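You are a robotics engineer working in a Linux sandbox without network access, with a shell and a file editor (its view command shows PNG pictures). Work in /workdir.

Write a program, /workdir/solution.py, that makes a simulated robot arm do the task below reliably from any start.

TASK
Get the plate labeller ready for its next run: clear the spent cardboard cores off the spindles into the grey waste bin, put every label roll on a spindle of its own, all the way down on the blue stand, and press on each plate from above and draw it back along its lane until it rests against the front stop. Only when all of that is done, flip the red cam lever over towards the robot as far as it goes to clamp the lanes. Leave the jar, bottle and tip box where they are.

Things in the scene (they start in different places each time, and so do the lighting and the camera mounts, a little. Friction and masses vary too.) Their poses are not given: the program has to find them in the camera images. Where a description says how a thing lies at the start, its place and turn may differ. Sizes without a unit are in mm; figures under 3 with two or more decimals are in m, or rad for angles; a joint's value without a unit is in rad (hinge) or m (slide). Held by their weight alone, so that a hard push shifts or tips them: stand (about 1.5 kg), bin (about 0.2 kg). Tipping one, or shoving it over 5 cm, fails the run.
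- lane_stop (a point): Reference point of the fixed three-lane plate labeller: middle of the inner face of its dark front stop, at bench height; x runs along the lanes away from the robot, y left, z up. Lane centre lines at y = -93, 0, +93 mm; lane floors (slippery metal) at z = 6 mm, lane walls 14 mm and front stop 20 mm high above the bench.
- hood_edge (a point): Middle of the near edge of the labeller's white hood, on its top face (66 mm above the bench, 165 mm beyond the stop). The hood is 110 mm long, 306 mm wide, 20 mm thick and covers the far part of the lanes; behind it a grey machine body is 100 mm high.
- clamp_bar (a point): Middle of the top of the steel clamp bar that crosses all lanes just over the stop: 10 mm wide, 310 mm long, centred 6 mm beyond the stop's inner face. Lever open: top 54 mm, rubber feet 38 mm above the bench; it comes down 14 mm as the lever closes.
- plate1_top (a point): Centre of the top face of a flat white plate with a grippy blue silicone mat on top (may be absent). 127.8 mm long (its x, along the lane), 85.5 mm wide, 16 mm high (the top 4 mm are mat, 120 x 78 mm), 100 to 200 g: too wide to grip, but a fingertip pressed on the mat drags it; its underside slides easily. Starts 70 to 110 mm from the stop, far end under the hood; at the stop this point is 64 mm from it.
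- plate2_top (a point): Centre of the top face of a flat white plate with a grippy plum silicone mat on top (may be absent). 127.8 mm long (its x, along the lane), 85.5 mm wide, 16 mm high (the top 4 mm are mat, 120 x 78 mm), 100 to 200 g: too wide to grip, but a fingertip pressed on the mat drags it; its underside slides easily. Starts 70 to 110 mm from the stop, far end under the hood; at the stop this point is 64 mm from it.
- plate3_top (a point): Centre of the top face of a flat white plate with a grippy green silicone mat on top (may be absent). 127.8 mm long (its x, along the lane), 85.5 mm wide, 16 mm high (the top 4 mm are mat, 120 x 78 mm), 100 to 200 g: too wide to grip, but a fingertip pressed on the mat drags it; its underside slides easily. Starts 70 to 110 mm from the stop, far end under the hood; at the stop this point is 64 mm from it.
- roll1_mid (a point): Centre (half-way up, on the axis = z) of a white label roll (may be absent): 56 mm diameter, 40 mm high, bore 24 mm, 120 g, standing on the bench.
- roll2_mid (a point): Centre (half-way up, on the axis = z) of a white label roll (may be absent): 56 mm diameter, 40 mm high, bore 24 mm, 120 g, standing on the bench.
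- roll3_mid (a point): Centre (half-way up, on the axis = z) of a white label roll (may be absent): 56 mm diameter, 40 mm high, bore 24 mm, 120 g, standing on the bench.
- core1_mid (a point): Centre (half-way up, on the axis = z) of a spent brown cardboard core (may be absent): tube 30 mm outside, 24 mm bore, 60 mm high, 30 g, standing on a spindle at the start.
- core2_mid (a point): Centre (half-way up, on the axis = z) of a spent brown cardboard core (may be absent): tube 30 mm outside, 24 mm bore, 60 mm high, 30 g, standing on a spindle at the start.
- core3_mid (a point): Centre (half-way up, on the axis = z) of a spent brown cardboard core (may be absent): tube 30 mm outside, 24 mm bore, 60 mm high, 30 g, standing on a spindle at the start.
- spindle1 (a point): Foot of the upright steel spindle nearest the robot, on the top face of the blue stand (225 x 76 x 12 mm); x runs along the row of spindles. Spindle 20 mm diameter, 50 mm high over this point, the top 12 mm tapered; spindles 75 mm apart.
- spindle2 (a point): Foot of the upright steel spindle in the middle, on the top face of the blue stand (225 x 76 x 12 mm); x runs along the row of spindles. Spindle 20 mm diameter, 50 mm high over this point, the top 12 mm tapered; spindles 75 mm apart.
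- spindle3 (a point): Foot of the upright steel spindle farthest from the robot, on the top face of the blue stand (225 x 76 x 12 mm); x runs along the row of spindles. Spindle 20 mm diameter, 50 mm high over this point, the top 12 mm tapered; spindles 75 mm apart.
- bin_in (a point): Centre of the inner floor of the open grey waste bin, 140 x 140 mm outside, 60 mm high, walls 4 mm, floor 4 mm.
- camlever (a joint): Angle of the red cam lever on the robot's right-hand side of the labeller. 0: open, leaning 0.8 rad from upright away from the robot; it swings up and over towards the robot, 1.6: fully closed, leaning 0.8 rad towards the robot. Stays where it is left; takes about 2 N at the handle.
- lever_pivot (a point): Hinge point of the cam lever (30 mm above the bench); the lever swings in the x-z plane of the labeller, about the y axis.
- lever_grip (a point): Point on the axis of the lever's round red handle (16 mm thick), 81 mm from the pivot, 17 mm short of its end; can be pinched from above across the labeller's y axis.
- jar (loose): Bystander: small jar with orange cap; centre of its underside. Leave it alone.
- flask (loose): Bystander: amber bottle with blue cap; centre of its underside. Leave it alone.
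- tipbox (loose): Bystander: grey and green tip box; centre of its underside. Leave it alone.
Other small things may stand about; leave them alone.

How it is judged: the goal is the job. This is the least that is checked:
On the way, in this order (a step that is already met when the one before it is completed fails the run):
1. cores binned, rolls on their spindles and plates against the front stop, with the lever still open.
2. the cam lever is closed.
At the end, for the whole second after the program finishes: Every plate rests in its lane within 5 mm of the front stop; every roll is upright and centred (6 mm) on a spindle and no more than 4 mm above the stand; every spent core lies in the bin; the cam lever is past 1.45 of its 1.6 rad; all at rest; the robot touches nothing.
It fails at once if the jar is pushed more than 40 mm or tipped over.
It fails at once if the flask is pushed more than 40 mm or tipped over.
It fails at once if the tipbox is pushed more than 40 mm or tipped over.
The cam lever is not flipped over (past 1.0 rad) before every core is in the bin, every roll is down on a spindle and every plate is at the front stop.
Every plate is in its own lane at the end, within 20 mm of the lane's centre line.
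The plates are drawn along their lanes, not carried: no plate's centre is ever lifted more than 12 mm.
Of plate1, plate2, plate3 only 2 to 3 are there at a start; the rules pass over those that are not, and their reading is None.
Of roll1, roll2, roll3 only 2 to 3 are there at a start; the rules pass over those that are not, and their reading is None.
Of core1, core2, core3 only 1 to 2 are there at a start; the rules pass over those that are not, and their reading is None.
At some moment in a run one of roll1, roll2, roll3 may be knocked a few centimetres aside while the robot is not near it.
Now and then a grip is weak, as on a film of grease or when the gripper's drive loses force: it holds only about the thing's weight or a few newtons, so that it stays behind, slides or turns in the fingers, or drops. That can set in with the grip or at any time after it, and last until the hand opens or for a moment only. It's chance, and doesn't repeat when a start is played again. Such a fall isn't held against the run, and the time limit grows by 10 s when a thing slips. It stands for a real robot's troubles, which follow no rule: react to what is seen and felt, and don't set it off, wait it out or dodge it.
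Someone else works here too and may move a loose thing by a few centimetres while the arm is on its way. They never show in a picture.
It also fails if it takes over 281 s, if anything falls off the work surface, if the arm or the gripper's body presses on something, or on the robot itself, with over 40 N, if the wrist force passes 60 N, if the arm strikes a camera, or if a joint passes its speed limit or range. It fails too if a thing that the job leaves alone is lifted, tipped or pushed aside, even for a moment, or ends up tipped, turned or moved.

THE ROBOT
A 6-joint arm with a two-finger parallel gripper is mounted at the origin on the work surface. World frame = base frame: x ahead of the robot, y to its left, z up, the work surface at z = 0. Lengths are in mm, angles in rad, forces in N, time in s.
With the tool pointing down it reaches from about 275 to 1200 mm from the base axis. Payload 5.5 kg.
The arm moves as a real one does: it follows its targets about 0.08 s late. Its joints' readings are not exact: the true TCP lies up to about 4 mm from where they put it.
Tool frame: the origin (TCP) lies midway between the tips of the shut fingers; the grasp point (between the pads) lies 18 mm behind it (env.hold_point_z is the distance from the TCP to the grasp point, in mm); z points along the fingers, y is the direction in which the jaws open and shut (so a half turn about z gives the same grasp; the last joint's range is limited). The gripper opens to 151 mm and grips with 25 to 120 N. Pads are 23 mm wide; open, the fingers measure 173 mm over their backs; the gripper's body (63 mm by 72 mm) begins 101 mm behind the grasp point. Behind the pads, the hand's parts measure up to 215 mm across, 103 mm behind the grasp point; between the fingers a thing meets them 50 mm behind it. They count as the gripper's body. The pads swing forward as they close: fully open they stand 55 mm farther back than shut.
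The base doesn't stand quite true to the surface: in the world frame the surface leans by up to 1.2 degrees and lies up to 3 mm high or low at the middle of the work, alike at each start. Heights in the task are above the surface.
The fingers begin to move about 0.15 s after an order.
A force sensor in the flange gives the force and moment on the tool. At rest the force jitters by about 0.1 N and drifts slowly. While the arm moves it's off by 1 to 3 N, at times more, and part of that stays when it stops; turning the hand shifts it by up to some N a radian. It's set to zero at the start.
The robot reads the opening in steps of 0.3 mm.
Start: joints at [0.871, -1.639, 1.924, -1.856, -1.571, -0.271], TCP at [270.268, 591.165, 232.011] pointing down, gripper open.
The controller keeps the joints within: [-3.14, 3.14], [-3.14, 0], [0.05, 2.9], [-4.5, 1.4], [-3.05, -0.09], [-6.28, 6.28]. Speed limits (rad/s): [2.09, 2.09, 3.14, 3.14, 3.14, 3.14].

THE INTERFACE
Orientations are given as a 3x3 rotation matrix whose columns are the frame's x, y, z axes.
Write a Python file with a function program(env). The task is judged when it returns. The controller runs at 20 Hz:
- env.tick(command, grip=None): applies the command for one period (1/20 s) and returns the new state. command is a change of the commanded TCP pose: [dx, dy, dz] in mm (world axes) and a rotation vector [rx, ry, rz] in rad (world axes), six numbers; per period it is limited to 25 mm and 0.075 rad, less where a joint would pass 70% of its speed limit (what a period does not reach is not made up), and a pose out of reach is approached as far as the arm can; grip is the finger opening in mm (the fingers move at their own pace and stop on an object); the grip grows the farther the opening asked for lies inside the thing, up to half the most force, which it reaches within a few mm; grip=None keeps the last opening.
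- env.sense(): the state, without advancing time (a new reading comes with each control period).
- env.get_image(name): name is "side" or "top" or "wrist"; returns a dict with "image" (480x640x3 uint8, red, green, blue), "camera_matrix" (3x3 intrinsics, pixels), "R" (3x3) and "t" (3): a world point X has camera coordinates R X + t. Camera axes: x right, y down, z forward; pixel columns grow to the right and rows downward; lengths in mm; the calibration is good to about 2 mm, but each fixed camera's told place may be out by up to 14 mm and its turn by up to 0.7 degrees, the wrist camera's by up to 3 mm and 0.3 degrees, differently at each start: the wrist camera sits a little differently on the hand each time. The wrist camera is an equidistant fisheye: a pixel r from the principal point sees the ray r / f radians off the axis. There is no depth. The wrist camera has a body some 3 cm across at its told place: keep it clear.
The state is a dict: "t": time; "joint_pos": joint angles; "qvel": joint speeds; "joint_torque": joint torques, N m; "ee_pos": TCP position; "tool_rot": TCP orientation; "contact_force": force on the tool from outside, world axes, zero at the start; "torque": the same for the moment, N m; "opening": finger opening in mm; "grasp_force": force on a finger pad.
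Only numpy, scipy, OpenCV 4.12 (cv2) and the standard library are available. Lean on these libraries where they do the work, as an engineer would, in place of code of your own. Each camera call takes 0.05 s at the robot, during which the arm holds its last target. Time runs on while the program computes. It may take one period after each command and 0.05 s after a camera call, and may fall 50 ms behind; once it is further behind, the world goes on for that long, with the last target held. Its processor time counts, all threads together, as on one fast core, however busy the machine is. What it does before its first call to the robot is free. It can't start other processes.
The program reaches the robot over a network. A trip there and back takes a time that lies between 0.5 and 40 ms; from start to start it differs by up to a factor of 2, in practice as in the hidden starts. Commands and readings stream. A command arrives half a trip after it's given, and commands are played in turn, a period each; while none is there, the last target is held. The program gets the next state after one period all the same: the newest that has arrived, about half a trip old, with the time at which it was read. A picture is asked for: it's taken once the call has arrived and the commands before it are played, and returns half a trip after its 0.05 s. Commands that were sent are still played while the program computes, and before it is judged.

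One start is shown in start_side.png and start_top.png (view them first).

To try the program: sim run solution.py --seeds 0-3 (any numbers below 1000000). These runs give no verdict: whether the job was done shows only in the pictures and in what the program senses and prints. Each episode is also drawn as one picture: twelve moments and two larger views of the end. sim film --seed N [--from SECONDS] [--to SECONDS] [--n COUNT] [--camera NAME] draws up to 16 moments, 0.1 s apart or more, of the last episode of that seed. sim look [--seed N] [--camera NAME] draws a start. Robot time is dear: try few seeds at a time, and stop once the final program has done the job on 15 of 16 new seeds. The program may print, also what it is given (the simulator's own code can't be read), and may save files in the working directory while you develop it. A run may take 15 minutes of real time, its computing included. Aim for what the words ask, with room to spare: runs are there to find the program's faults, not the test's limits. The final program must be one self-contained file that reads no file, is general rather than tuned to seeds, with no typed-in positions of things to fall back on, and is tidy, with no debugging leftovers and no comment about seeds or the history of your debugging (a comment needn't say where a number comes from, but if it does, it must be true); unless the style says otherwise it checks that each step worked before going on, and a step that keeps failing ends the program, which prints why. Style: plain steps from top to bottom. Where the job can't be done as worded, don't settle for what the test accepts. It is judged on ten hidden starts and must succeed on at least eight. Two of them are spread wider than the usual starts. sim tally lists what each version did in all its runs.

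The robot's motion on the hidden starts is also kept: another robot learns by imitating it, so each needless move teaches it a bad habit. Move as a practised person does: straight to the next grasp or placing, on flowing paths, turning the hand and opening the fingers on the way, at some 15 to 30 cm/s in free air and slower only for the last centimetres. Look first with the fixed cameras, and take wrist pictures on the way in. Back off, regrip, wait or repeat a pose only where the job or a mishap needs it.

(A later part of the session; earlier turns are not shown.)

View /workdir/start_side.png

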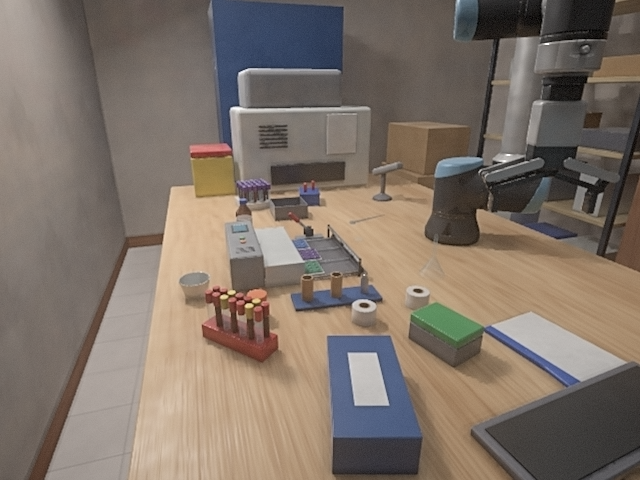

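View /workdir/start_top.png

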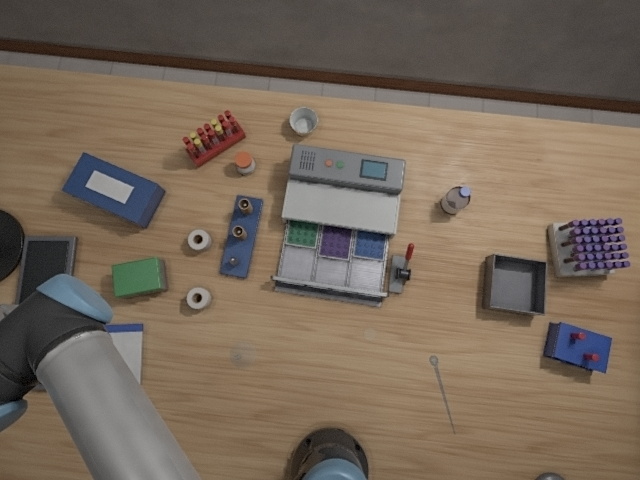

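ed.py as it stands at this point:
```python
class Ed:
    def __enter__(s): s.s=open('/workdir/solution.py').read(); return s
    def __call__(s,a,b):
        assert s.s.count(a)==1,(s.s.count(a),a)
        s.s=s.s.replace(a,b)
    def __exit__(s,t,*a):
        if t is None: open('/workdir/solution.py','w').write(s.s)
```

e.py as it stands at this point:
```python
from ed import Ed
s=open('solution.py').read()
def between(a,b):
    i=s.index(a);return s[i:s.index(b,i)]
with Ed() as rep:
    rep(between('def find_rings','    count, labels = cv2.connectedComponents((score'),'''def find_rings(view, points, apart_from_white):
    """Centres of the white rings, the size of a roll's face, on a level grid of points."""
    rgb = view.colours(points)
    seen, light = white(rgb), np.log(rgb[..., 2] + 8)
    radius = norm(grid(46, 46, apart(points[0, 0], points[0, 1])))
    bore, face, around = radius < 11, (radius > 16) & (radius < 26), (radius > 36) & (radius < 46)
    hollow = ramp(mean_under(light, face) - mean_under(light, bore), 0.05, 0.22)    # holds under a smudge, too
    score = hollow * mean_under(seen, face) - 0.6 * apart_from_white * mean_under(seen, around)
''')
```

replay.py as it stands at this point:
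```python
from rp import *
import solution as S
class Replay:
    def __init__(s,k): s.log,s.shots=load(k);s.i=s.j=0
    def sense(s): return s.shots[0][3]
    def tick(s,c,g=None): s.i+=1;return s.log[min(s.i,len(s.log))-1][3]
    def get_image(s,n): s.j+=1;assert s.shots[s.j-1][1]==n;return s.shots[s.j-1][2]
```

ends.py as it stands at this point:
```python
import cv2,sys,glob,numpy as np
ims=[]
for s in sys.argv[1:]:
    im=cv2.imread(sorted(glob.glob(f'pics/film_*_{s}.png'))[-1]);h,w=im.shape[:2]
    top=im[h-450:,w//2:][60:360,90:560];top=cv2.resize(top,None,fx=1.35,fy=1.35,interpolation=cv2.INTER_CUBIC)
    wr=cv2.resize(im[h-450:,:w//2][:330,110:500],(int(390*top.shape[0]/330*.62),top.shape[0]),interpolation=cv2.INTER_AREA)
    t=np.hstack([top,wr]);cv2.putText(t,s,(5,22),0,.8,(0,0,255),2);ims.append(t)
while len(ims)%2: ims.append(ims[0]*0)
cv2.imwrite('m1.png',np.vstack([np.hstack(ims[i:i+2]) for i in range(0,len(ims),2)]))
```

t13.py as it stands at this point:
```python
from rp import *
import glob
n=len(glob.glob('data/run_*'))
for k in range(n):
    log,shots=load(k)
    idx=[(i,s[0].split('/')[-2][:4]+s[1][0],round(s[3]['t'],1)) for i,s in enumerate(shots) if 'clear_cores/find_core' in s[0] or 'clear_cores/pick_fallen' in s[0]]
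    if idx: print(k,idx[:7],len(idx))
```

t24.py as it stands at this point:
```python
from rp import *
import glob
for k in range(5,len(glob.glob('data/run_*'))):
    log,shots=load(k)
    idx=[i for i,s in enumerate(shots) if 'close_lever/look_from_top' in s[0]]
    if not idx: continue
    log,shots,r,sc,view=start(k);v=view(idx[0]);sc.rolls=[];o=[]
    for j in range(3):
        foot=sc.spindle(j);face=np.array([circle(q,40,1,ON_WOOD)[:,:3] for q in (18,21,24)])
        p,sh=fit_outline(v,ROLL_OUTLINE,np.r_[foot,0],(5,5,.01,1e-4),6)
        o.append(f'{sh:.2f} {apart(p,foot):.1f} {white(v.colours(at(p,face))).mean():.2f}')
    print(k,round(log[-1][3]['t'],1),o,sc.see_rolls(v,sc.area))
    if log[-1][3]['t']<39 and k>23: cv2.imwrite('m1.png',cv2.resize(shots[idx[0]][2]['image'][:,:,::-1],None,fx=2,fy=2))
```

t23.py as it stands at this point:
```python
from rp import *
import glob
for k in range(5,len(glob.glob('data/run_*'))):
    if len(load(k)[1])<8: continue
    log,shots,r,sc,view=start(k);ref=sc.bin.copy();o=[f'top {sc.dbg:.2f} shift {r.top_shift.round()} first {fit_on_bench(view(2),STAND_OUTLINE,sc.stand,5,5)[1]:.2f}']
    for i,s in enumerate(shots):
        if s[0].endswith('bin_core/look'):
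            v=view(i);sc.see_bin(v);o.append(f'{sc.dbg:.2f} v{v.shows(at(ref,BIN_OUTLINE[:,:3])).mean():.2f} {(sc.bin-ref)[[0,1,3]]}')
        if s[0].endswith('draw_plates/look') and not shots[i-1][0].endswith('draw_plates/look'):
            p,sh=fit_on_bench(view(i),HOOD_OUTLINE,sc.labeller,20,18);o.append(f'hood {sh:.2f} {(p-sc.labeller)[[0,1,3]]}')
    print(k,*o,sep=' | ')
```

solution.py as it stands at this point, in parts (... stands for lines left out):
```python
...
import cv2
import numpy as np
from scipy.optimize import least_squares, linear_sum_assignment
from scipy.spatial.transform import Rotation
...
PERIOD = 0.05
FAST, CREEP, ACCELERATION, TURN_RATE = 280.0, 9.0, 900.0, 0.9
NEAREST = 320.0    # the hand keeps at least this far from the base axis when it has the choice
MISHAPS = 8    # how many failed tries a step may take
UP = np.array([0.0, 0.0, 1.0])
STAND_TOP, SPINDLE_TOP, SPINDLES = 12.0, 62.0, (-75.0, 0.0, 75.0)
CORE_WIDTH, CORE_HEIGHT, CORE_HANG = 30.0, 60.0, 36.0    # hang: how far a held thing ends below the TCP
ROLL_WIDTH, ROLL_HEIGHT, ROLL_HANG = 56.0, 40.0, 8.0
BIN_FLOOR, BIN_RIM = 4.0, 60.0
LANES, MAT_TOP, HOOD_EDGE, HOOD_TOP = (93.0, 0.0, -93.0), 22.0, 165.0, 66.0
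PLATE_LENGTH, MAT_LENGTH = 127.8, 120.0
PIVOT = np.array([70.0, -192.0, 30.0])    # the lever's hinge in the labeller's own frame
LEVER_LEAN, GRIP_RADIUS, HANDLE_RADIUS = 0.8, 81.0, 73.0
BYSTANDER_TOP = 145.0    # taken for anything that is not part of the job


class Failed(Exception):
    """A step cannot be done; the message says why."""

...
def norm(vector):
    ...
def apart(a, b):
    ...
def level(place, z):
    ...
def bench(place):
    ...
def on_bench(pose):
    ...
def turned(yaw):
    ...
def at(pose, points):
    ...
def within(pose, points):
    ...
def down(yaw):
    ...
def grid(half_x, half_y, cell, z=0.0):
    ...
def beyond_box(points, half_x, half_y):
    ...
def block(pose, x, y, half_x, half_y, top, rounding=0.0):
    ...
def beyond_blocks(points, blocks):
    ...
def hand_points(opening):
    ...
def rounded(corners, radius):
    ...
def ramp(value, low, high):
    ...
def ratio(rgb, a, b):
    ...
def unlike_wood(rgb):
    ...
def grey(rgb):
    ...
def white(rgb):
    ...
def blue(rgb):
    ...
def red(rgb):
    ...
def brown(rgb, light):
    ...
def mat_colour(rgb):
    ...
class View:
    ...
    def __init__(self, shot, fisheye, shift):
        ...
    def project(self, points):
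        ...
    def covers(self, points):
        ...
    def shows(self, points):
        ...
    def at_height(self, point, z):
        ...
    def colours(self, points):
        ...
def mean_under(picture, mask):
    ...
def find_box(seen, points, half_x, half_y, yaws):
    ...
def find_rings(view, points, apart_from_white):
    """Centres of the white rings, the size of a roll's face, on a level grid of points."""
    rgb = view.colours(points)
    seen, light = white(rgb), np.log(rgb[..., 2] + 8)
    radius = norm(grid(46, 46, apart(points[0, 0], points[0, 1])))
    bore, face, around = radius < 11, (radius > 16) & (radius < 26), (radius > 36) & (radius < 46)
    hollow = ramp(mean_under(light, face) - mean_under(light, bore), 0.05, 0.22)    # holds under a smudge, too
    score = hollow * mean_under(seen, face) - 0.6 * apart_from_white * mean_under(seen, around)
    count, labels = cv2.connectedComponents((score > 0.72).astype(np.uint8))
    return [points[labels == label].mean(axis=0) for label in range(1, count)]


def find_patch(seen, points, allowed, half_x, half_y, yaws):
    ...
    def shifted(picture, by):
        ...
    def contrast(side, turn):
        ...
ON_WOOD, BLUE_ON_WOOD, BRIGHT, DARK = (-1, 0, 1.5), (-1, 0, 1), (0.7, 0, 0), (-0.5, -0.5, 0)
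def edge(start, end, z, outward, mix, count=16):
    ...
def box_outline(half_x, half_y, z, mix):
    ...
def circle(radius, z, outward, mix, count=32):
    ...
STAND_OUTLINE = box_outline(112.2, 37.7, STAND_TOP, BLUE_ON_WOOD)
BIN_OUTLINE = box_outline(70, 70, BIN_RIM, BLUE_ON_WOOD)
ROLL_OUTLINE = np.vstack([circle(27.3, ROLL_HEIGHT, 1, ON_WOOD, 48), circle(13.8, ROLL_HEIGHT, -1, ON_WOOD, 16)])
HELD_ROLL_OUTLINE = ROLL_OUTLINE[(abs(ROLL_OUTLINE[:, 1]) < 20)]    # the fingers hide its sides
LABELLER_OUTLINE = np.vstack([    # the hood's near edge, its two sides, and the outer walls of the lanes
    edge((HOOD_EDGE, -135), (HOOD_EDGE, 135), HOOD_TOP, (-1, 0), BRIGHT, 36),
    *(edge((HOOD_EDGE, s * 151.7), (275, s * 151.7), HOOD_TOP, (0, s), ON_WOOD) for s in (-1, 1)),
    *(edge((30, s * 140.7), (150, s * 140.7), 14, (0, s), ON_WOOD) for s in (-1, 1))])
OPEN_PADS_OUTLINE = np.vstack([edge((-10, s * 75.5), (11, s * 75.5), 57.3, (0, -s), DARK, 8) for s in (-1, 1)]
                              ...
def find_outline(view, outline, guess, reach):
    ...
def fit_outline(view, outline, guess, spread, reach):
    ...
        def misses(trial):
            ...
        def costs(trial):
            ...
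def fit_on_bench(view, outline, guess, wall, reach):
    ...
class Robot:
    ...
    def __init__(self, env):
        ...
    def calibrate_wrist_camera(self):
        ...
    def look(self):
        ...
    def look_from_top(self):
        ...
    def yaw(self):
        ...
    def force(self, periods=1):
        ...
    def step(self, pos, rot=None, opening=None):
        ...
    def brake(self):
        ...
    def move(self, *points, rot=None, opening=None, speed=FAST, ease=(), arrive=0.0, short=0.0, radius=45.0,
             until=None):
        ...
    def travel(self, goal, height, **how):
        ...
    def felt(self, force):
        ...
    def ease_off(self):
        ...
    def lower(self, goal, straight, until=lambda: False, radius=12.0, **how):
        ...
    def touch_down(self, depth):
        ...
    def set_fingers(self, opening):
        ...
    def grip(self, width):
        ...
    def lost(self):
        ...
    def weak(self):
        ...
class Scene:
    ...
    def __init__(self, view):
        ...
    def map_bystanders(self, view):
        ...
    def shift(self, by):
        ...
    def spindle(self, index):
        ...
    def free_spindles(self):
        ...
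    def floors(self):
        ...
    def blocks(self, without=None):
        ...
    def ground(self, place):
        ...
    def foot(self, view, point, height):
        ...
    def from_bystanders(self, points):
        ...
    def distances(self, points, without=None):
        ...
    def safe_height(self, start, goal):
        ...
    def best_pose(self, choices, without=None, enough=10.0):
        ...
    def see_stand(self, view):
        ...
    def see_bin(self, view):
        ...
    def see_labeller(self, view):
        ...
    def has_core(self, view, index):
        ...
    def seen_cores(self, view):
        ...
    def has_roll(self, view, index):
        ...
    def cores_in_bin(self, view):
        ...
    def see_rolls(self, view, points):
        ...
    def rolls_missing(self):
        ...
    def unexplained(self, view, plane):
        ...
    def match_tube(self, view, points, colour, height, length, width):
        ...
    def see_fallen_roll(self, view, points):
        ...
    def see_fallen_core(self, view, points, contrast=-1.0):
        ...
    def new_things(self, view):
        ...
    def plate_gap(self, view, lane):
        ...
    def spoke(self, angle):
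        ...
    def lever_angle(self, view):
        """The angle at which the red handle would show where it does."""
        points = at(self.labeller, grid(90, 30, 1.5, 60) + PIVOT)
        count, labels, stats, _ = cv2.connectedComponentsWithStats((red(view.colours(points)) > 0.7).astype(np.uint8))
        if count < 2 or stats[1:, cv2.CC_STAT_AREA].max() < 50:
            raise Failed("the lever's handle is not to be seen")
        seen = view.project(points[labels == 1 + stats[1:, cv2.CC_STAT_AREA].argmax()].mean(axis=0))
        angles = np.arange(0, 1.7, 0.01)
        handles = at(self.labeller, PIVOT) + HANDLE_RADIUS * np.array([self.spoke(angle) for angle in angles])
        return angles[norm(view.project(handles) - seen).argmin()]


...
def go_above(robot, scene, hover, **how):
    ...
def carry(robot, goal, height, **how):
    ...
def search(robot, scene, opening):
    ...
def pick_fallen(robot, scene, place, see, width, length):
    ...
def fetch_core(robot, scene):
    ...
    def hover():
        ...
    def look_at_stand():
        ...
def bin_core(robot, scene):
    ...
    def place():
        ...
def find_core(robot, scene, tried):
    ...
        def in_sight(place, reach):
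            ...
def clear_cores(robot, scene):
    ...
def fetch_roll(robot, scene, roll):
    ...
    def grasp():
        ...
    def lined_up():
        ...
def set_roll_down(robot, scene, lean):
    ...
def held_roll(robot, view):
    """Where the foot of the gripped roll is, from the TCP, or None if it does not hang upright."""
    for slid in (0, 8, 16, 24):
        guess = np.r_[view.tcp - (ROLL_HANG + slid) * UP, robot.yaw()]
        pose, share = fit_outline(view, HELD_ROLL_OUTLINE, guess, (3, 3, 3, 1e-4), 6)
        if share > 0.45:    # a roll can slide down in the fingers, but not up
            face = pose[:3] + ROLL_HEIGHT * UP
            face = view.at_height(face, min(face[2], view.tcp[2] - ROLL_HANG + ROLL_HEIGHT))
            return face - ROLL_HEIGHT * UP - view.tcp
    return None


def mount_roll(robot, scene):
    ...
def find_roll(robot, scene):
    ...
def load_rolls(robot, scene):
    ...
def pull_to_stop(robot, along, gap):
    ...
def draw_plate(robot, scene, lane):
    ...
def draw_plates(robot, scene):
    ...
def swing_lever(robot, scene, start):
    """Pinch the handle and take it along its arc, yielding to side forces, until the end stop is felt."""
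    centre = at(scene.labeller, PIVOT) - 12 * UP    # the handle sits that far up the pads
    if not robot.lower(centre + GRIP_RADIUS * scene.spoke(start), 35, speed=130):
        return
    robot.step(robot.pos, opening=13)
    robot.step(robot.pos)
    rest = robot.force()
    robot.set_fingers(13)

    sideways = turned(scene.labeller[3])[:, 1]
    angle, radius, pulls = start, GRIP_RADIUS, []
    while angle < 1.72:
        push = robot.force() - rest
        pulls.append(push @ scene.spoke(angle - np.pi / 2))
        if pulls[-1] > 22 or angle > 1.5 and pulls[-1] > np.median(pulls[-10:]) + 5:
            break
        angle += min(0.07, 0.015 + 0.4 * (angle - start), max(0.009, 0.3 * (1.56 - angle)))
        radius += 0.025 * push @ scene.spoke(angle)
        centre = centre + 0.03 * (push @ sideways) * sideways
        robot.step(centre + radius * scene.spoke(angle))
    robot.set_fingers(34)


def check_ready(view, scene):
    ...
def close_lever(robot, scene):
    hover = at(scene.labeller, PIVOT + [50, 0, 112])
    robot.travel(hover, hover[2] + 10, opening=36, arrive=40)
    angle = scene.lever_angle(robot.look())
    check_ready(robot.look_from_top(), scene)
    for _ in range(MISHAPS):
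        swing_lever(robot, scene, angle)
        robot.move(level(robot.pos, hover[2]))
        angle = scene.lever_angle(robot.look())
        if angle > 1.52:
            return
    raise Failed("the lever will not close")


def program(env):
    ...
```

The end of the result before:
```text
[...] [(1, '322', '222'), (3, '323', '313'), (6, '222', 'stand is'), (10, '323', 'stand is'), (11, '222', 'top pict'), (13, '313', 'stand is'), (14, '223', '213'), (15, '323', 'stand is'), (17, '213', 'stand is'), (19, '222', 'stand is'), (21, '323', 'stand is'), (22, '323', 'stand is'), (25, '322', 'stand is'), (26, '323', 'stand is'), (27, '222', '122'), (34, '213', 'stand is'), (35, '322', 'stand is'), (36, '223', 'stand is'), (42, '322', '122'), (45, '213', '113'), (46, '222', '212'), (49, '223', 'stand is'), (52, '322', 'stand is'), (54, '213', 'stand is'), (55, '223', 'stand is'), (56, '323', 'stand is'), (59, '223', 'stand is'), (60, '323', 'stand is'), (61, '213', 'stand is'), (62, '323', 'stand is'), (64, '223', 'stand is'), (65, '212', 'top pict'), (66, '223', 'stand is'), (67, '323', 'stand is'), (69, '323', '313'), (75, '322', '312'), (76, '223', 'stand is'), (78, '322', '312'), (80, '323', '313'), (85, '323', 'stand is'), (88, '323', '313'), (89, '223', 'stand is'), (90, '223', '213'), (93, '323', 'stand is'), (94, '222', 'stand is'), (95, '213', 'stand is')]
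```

```bash
cd /workdir && cat > e.py <<'E'
from ed import Ed
s=open('solution.py').read()
def between(a,b):
    i=s.index(a);return s[i:s.index(b,i)]
with Ed() as rep:
    rep(between('        count, labels, stats, _ = cv2.connectedComponentsWithStats((red','        if count < 2'),'''        rgb = view.colours(points)
        redness = ratio(rgb, 0, 1) - abs(ratio(rgb, 1, 2))    # near zero for wood and metal
        handle = redness > max(0.1, 0.55 * np.percentile(redness, 97))
        count, labels, stats, _ = cv2.connectedComponentsWithStats(handle.astype(np.uint8))
''')
    rep('if share > 0.45:    # a roll can slide','if share > 0.4:    # a roll can slide')
E
cp solution.py before.py; python3 e.py; cat > t45.py <<'E'
from replay import *
import glob,before
def smudge(v,a,lift):
    v.image=((1-a)*v.image+a*cv2.GaussianBlur(v.image,(0,0),15))*(1-lift)+lift*200;return v
n=len(glob.glob('data/run_*'))
for k in [16,18,19,23]+list(range(24,n)):
    log,shots=load(k);idx=[i for i,s in enumerate(shots) if s[0]=='close_lever/look']
    if not idx: continue
    log,shots,r,sc,view=start(k);sc.see_labeller(view([i for i,s in enumerate(shots) if s[0].endswith('draw_plates/look')][0]))
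    print(k,*[np.array([before.Scene.lever_angle(sc,view(i)),sc.lever_angle(view(i)),sc.lever_angle(smudge(view(i),.55,.1))]) for i in idx])
E
python3 t45.py; rm before.py
```

```text
16 [0.22 0.25 0.24] [1.58 1.57 1.56]
18 [0.02 0.03 0.03] [1.64 1.61 1.62]
19 [0.07 0.07 0.08] [1.63 1.62 1.6 ]
23 [0.18 0.21 0.21] [1.6  1.59 1.58]
24 [0.12 0.14 0.14] [0.77 0.76 0.77] [1.61 1.59 1.59]
25 [0.21 0.23 0.23] [0.81 0.8  0.8 ] [1.62 1.6  1.59]
26 [0.23 0.26 0.26] [0.77 0.76 0.76] [1.62 1.62 1.6 ]
27 [0.15 0.16 0.17]
28 [0.11 0.12 0.13] [1.57 1.57 1.56]
30 [0.17 0.19 0.19] [1.61 1.6  1.59]
31 [0.18 0.22 0.21] [1.6  1.59 1.58]
32 [0.07 0.08 0.08] [1.63 1.61 1.6 ]
33 [0.05 0.06 0.07] [1.59 1.58 1.58]
34 [0.22 0.25 0.25] [1.62 1.6  1.59]
35 [0.12 0.13 0.13] [1.65 1.63 1.62]
36 [0.15 0.2  0.18] [1.59 1.59 1.57]
37 [0.2  0.23 0.22] [1.63 1.6  1.6 ]
```

```bash
cd /workdir && sed -i 's/HANDLE_RADIUS = 0.8, 81.0, 73.0/HANDLE_RADIUS = 0.8, 81.0, 71.5/' solution.py && sed -i 's/import glob,before/import glob/; s/before.Scene.lever_angle(sc,view(i)),//' t45.py && python3 t45.py && md5sum solution.py && sim run solution.py --seeds 301 && sim run solution.py --seeds 400-404 && python3 ends.py 301 400 401 402 403 404
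```

View /workdir/m1.png

```text
16 [0.24 0.24] [1.6  1.59]
18 [0.02 0.02] [1.65 1.66]
19 [0.06 0.07] [1.66 1.64]
23 [0.21 0.2 ] [1.63 1.62]
24 [0.13 0.13] [0.76 0.77] [1.63 1.63]
25 [0.23 0.22] [0.8  0.81] [1.64 1.63]
26 [0.26 0.26] [0.76 0.76] [1.66 1.64]
27 [0.16 0.16]
28 [0.12 0.12] [1.6 1.6]
30 [0.19 0.18] [1.64 1.63]
31 [0.21 0.2 ] [1.63 1.62]
32 [0.07 0.07] [1.65 1.64]
33 [0.05 0.06] [1.62 1.62]
34 [0.24 0.24] [1.64 1.63]
35 [0.12 0.12] [1.67 1.66]
36 [0.19 0.18] [1.63 1.61]
37 [0.23 0.22] [1.64 1.64]
011845457f264ffe444e097989ba0b84  solution.py
seed 301: ran (44.33 s, 0.51 s of it while the program computed)
  peaks (forces smoothed over 0.04 s; joint_speed as a share of its limit): {'wrist_N': 22.75, 'joint_speed': 0.45}; upsets: ['roll1 was moved 23 mm at 6.4 s']
  printed:
    Done: cores binned, rolls loaded, plates at the stop, lever closed
seed 301 drawn, picture: /workdir/pics/film_66_301.png
1 run
seed 400: ran (48.18 s, 2.08 s of it while the program computed)
  peaks (forces smoothed over 0.04 s; joint_speed as a share of its limit): {'wrist_N': 24.33, 'joint_speed': 0.44}
  printed:
    Done: cores binned, rolls loaded, plates at the stop, lever closed
seed 401: ran (45.62 s, 1.47 s of it while the program computed)
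  peaks (forces smoothed over 0.04 s; joint_speed as a share of its limit): {'wrist_N': 24.09, 'joint_speed': 0.31}; upsets: ['roll1 was moved 19 mm at 16.3 s']
  printed:
    Done: cores binned, rolls loaded, plates at the stop, lever closed
seed 402: ran (55.01 s, 1.99 s of it while the program computed)
  peaks (forces smoothed over 0.04 s; joint_speed as a share of its limit): {'wrist_N': 27.32, 'joint_speed': 0.41}; upsets: ['roll1 was moved 20 mm at 2.4 s']
  printed:
    Done: cores binned, rolls loaded, plates at the stop, lever closed
seed 403: ran (44.65 s, 1.36 s of it while the program computed)
  peaks (forces smoothed over 0.04 s; joint_speed as a share of its limit): {'wrist_N': 21.02, 'joint_speed': 0.27}; upsets: ['roll1 was moved 28 mm at 2.9 s', 'roll1 knocked at 7.8 s']
  printed:
    Done: cores binned, rolls loaded, plates at the stop, lever closed
seed 404: ran (39.5 s, 0.68 s of it while the program computed)
  peaks (forces smoothed over 0.04 s; joint_speed as a share of its limit): {'wrist_N': 20.47, 'joint_speed': 0.37}; upsets: ['roll1 was moved 27 mm at 1.6 s']
  printed:
    Done: cores binned, rolls loaded, plates at the stop, lever closed
seed 400 drawn, picture: /workdir/pics/film_71_400.png
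seed 401 drawn, picture: /workdir/pics/film_71_401.png
seed 402 drawn, picture: /workdir/pics/film_71_402.png
seed 403 drawn, picture: /workdir/pics/film_71_403.png
seed 404 drawn, picture: /workdir/pics/film_71_404.png
5 run
```

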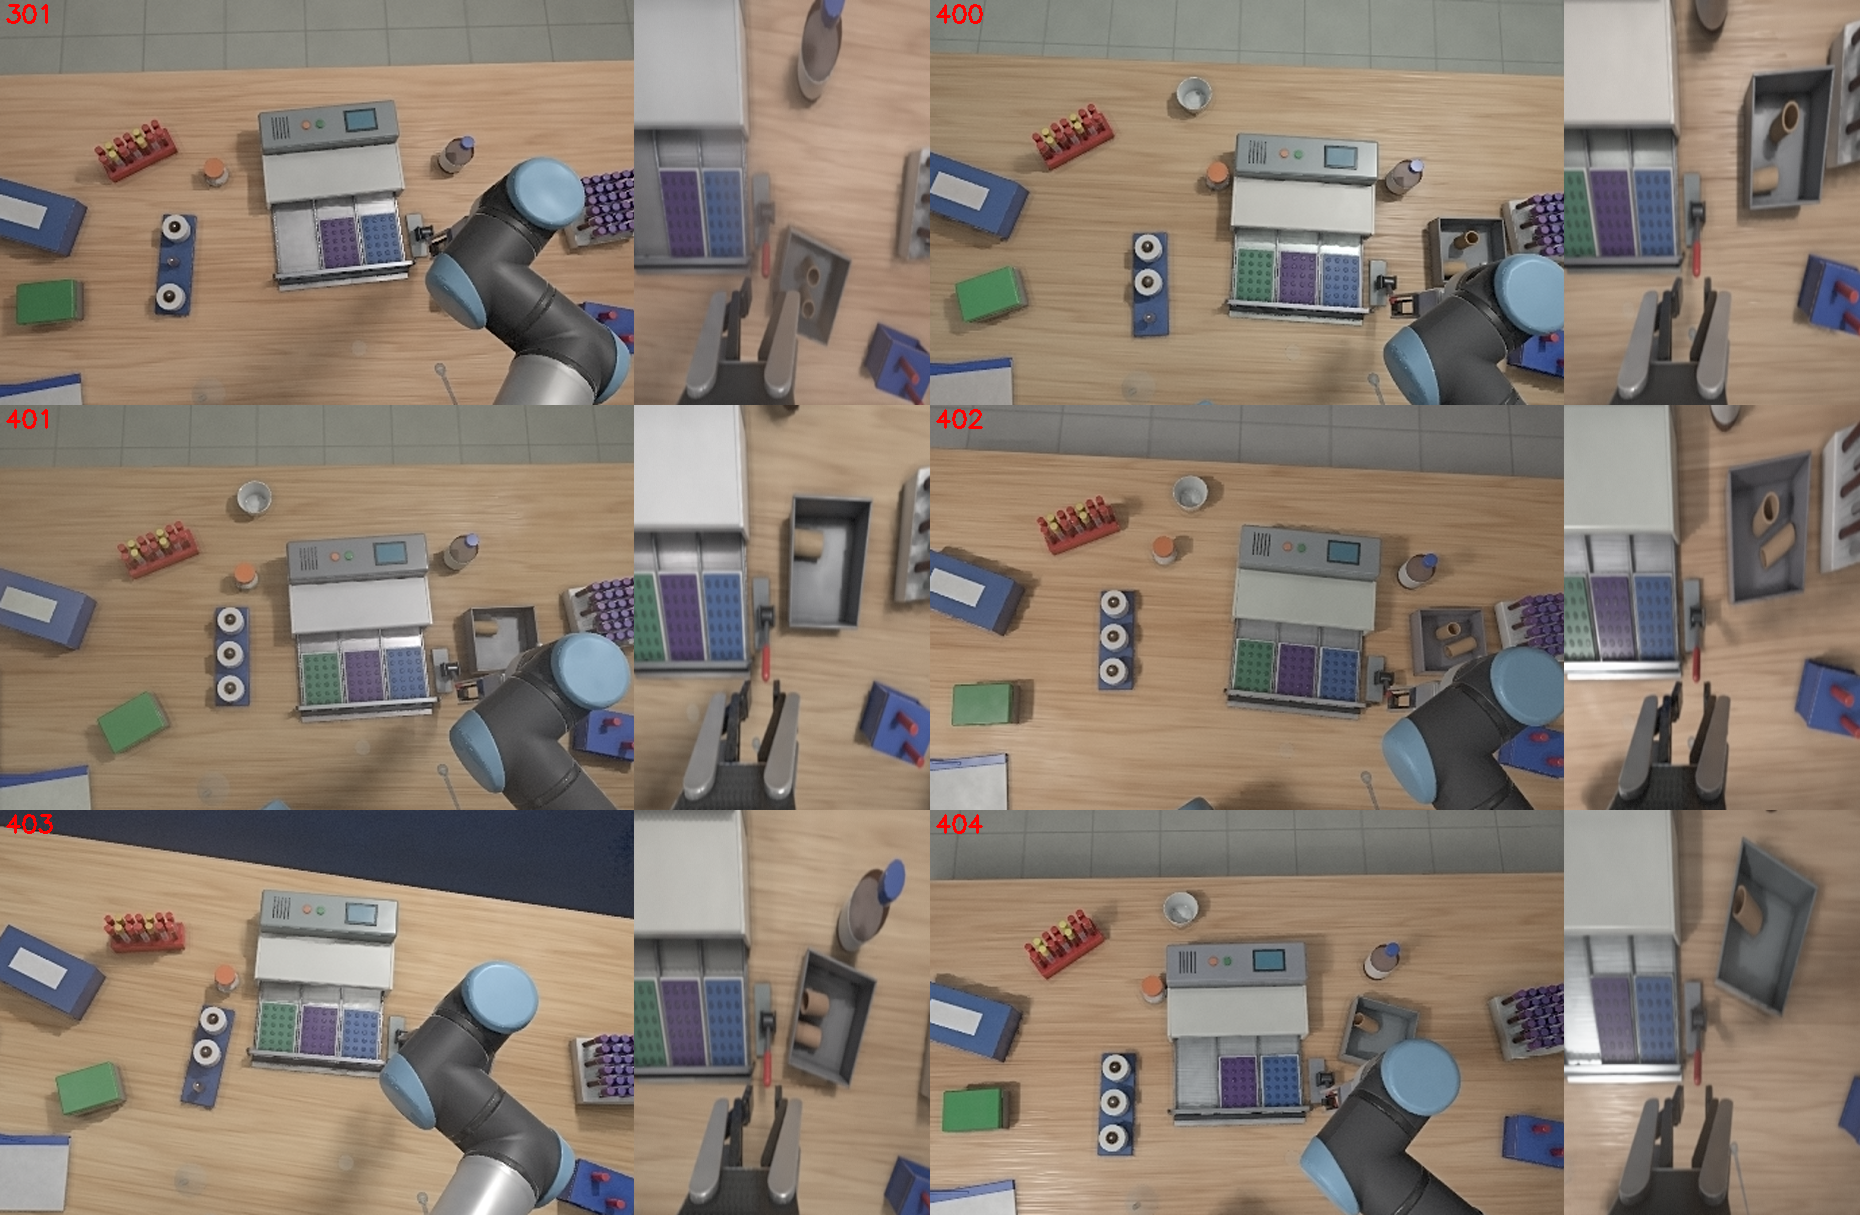

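```bash
cd /workdir && cat > e.py <<'E'
from ed import Ed
with Ed() as rep:
    rep('HANDLE_RADIUS = 0.8, 81.0, 71.5','HANDLE_RADIUS = 0.8, 81.0, 73.0')
    rep('''    """Pinch the handle and take it along its arc, yielding to side forces, until the end stop is felt."""''',
        '''    """Pinch the handle and take it along its arc, yielding to side forces. Returns whether a stop was felt."""''')
    rep('''35, speed=130):
        return
''','''35, speed=130):
        return False
''')
    rep('''    angle, radius, pulls = start, GRIP_RADIUS, []
    while angle < 1.72:
''','''    angle, radius, pulls, stopped = start, GRIP_RADIUS, [], False
    while angle < 1.76:
''')
    rep('''        if pulls[-1] > 22 or angle > 1.5 and pulls[-1] > np.median(pulls[-10:]) + 5:
            break
''','''        stopped = pulls[-1] > 22 or angle > 1.5 and pulls[-1] > np.median(pulls[-10:]) + 5
        if stopped:
            break
''')
    rep('''    robot.set_fingers(34)
''','''    robot.set_fingers(34)
    return stopped
''')
    rep('''        swing_lever(robot, scene, angle)
''','''        stopped = swing_lever(robot, scene, angle)
''')
    rep('if angle > 1.52:','if stopped and angle > 1.52:')
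E
python3 e.py; md5sum solution.py; sim run solution.py --seeds 500-505 && python3 ends.py 500 501 502 503 504 505
```

View /workdir/m1.png

```text
3d7f62404b5606728261c945987dfd09  solution.py
seed 500: ran (48.41 s, 1.62 s of it while the program computed)
  peaks (forces smoothed over 0.04 s; joint_speed as a share of its limit): {'wrist_N': 22.18, 'joint_speed': 0.33}; upsets: ['roll1 was moved 22 mm at 11.6 s']
  printed:
    Done: cores binned, rolls loaded, plates at the stop, lever closed
seed 501: ran (42.73 s, 0.94 s of it while the program computed)
  peaks (forces smoothed over 0.04 s; joint_speed as a share of its limit): {'wrist_N': 21.73, 'joint_speed': 0.34}; upsets: ['roll3 knocked at 12.2 s']
  printed:
    Done: cores binned, rolls loaded, plates at the stop, lever closed
seed 502: ran (41.82 s, 0.74 s of it while the program computed)
  peaks (forces smoothed over 0.04 s; joint_speed as a share of its limit): {'wrist_N': 18.25, 'joint_speed': 0.31}; upsets: ['roll1 was moved 20 mm at 6.7 s']
  printed:
    Done: cores binned, rolls loaded, plates at the stop, lever closed
seed 503: ran (42.78 s, 0.64 s of it while the program computed)
  peaks (forces smoothed over 0.04 s; joint_speed as a share of its limit): {'wrist_N': 22.06, 'joint_speed': 0.32}
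  printed:
    Done: cores binned, rolls loaded, plates at the stop, lever closed
seed 504: ran (33.12 s, 0.67 s of it while the program computed)
  peaks (forces smoothed over 0.04 s; joint_speed as a share of its limit): {'wrist_N': 24.21, 'joint_speed': 0.36}
  printed:
    Done: cores binned, rolls loaded, plates at the stop, lever closed
seed 505: ran (50.22 s, 0.74 s of it while the program computed)
  peaks (forces smoothed over 0.04 s; joint_speed as a share of its limit): {'wrist_N': 25.77, 'joint_speed': 0.5}; upsets: ['roll3 knocked at 24.4 s']
  printed:
    Mishap at 4.1 s
    Done: cores binned, rolls loaded, plates at the stop, lever closed
seed 500 drawn, picture: /workdir/pics/film_77_500.png
seed 501 drawn, picture: /workdir/pics/film_77_501.png
seed 502 drawn, picture: /workdir/pics/film_77_502.png
seed 503 drawn, picture: /workdir/pics/film_77_503.png
seed 504 drawn, picture: /workdir/pics/film_77_504.png
seed 505 drawn, picture: /workdir/pics/film_77_505.png
6 run
```

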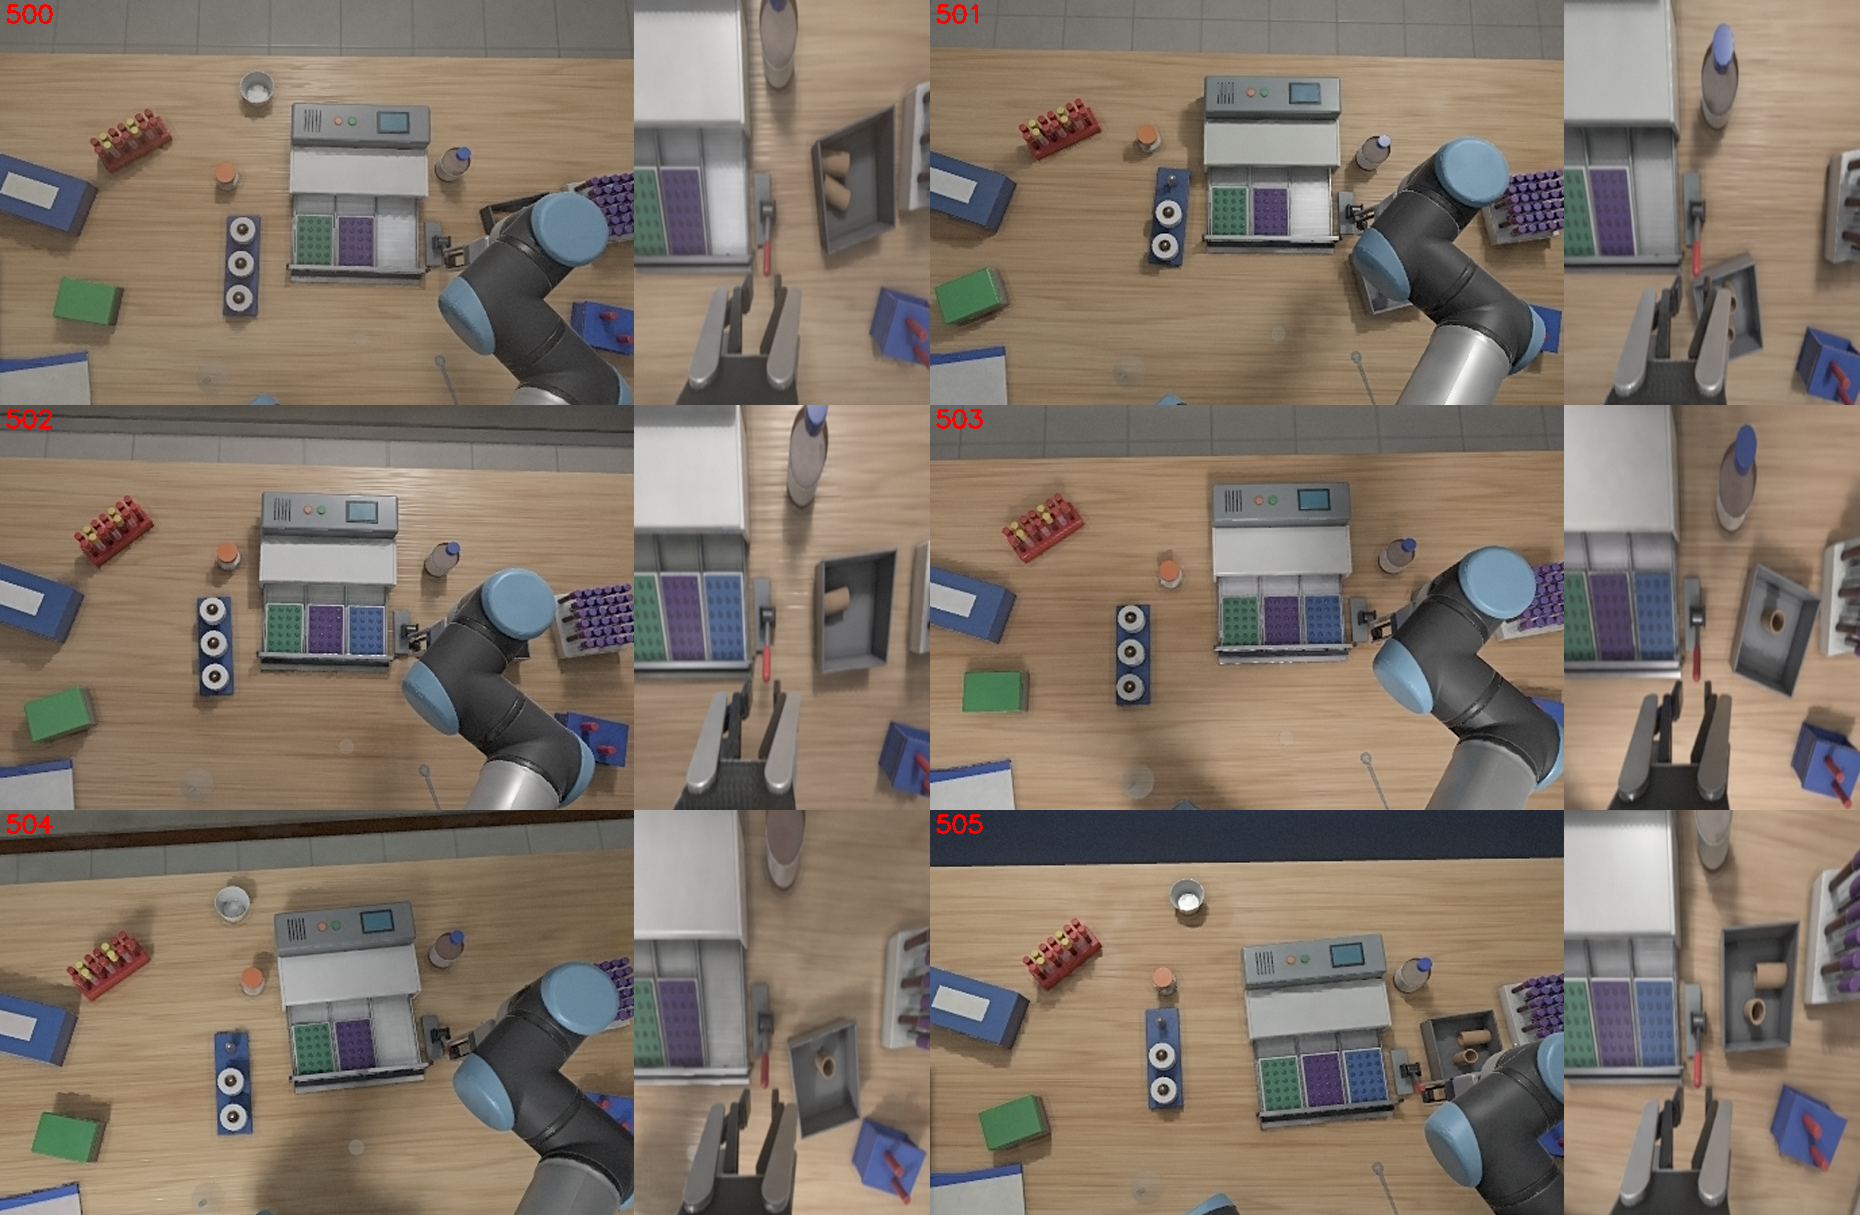

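```bash
cd /workdir && sim run solution.py --seeds 506-510 && python3 ends.py 506 507 508 509 510; cp $(sim film --seed 505 --from 3.2 --to 7.6 --n 12 --camera wrist | grep -o '/workdir/[^ ]*png') m2.png
```

View /workdir/m1.png

View /workdir/m2.png

```text
seed 506: ran (44.19 s, 0.91 s of it while the program computed)
  peaks (forces smoothed over 0.04 s; joint_speed as a share of its limit): {'wrist_N': 26.68, 'joint_speed': 0.3}; upsets: ['roll1 was moved 34 mm at 1.8 s', 'roll3 knocked at 31.8 s']
  printed:
    Done: cores binned, rolls loaded, plates at the stop, lever closed
seed 507: ran (43.75 s, 0.53 s of it while the program computed)
  peaks (forces smoothed over 0.04 s; joint_speed as a share of its limit): {'wrist_N': 23.76, 'joint_speed': 0.38}; upsets: ['roll2 knocked at 29.9 s']
  printed:
    Mishap at 23.0 s
    Done: cores binned, rolls loaded, plates at the stop, lever closed
seed 508: ran (96.14 s, 0.64 s of it while the program computed)
  peaks (forces smoothed over 0.04 s; joint_speed as a share of its limit): {'wrist_N': 9.79, 'joint_speed': 0.48}; upsets: ['roll1 was moved 34 mm at 7.2 s']
  printed:
    Mishap at 22.4 s
    Mishap at 31.3 s
    Mishap at 40.3 s
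    Mishap at 49.3 s
    Mishap at 58.3 s
    Mishap at 67.2 s
    Mishap at 76.2 s
    Mishap at 85.2 s
    Mishap at 94.2 s
    Stopped: the rolls keep slipping away
seed 509: ran (51.49 s, 0.91 s of it while the program computed)
  peaks (forces smoothed over 0.04 s; joint_speed as a share of its limit): {'wrist_N': 26.3, 'joint_speed': 0.47}; upsets: ['roll2 knocked at 16.7 s']
  printed:
    Done: cores binned, rolls loaded, plates at the stop, lever closed
seed 510: ran (46.72 s, 0.66 s of it while the program computed)
  peaks (forces smoothed over 0.04 s; joint_speed as a share of its limit): {'wrist_N': 24.5, 'joint_speed': 0.33}; upsets: ['roll3 knocked at 39.6 s']
  printed:
    Done: cores binned, rolls loaded, plates at the stop, lever closed
seed 506 drawn, picture: /workdir/pics/film_82_506.png
seed 507 drawn, picture: /workdir/pics/film_82_507.png
seed 508 drawn, picture: /workdir/pics/film_82_508.png
seed 509 drawn, picture: /workdir/pics/film_82_509.png
seed 510 drawn, picture: /workdir/pics/film_82_510.png
5 run
```

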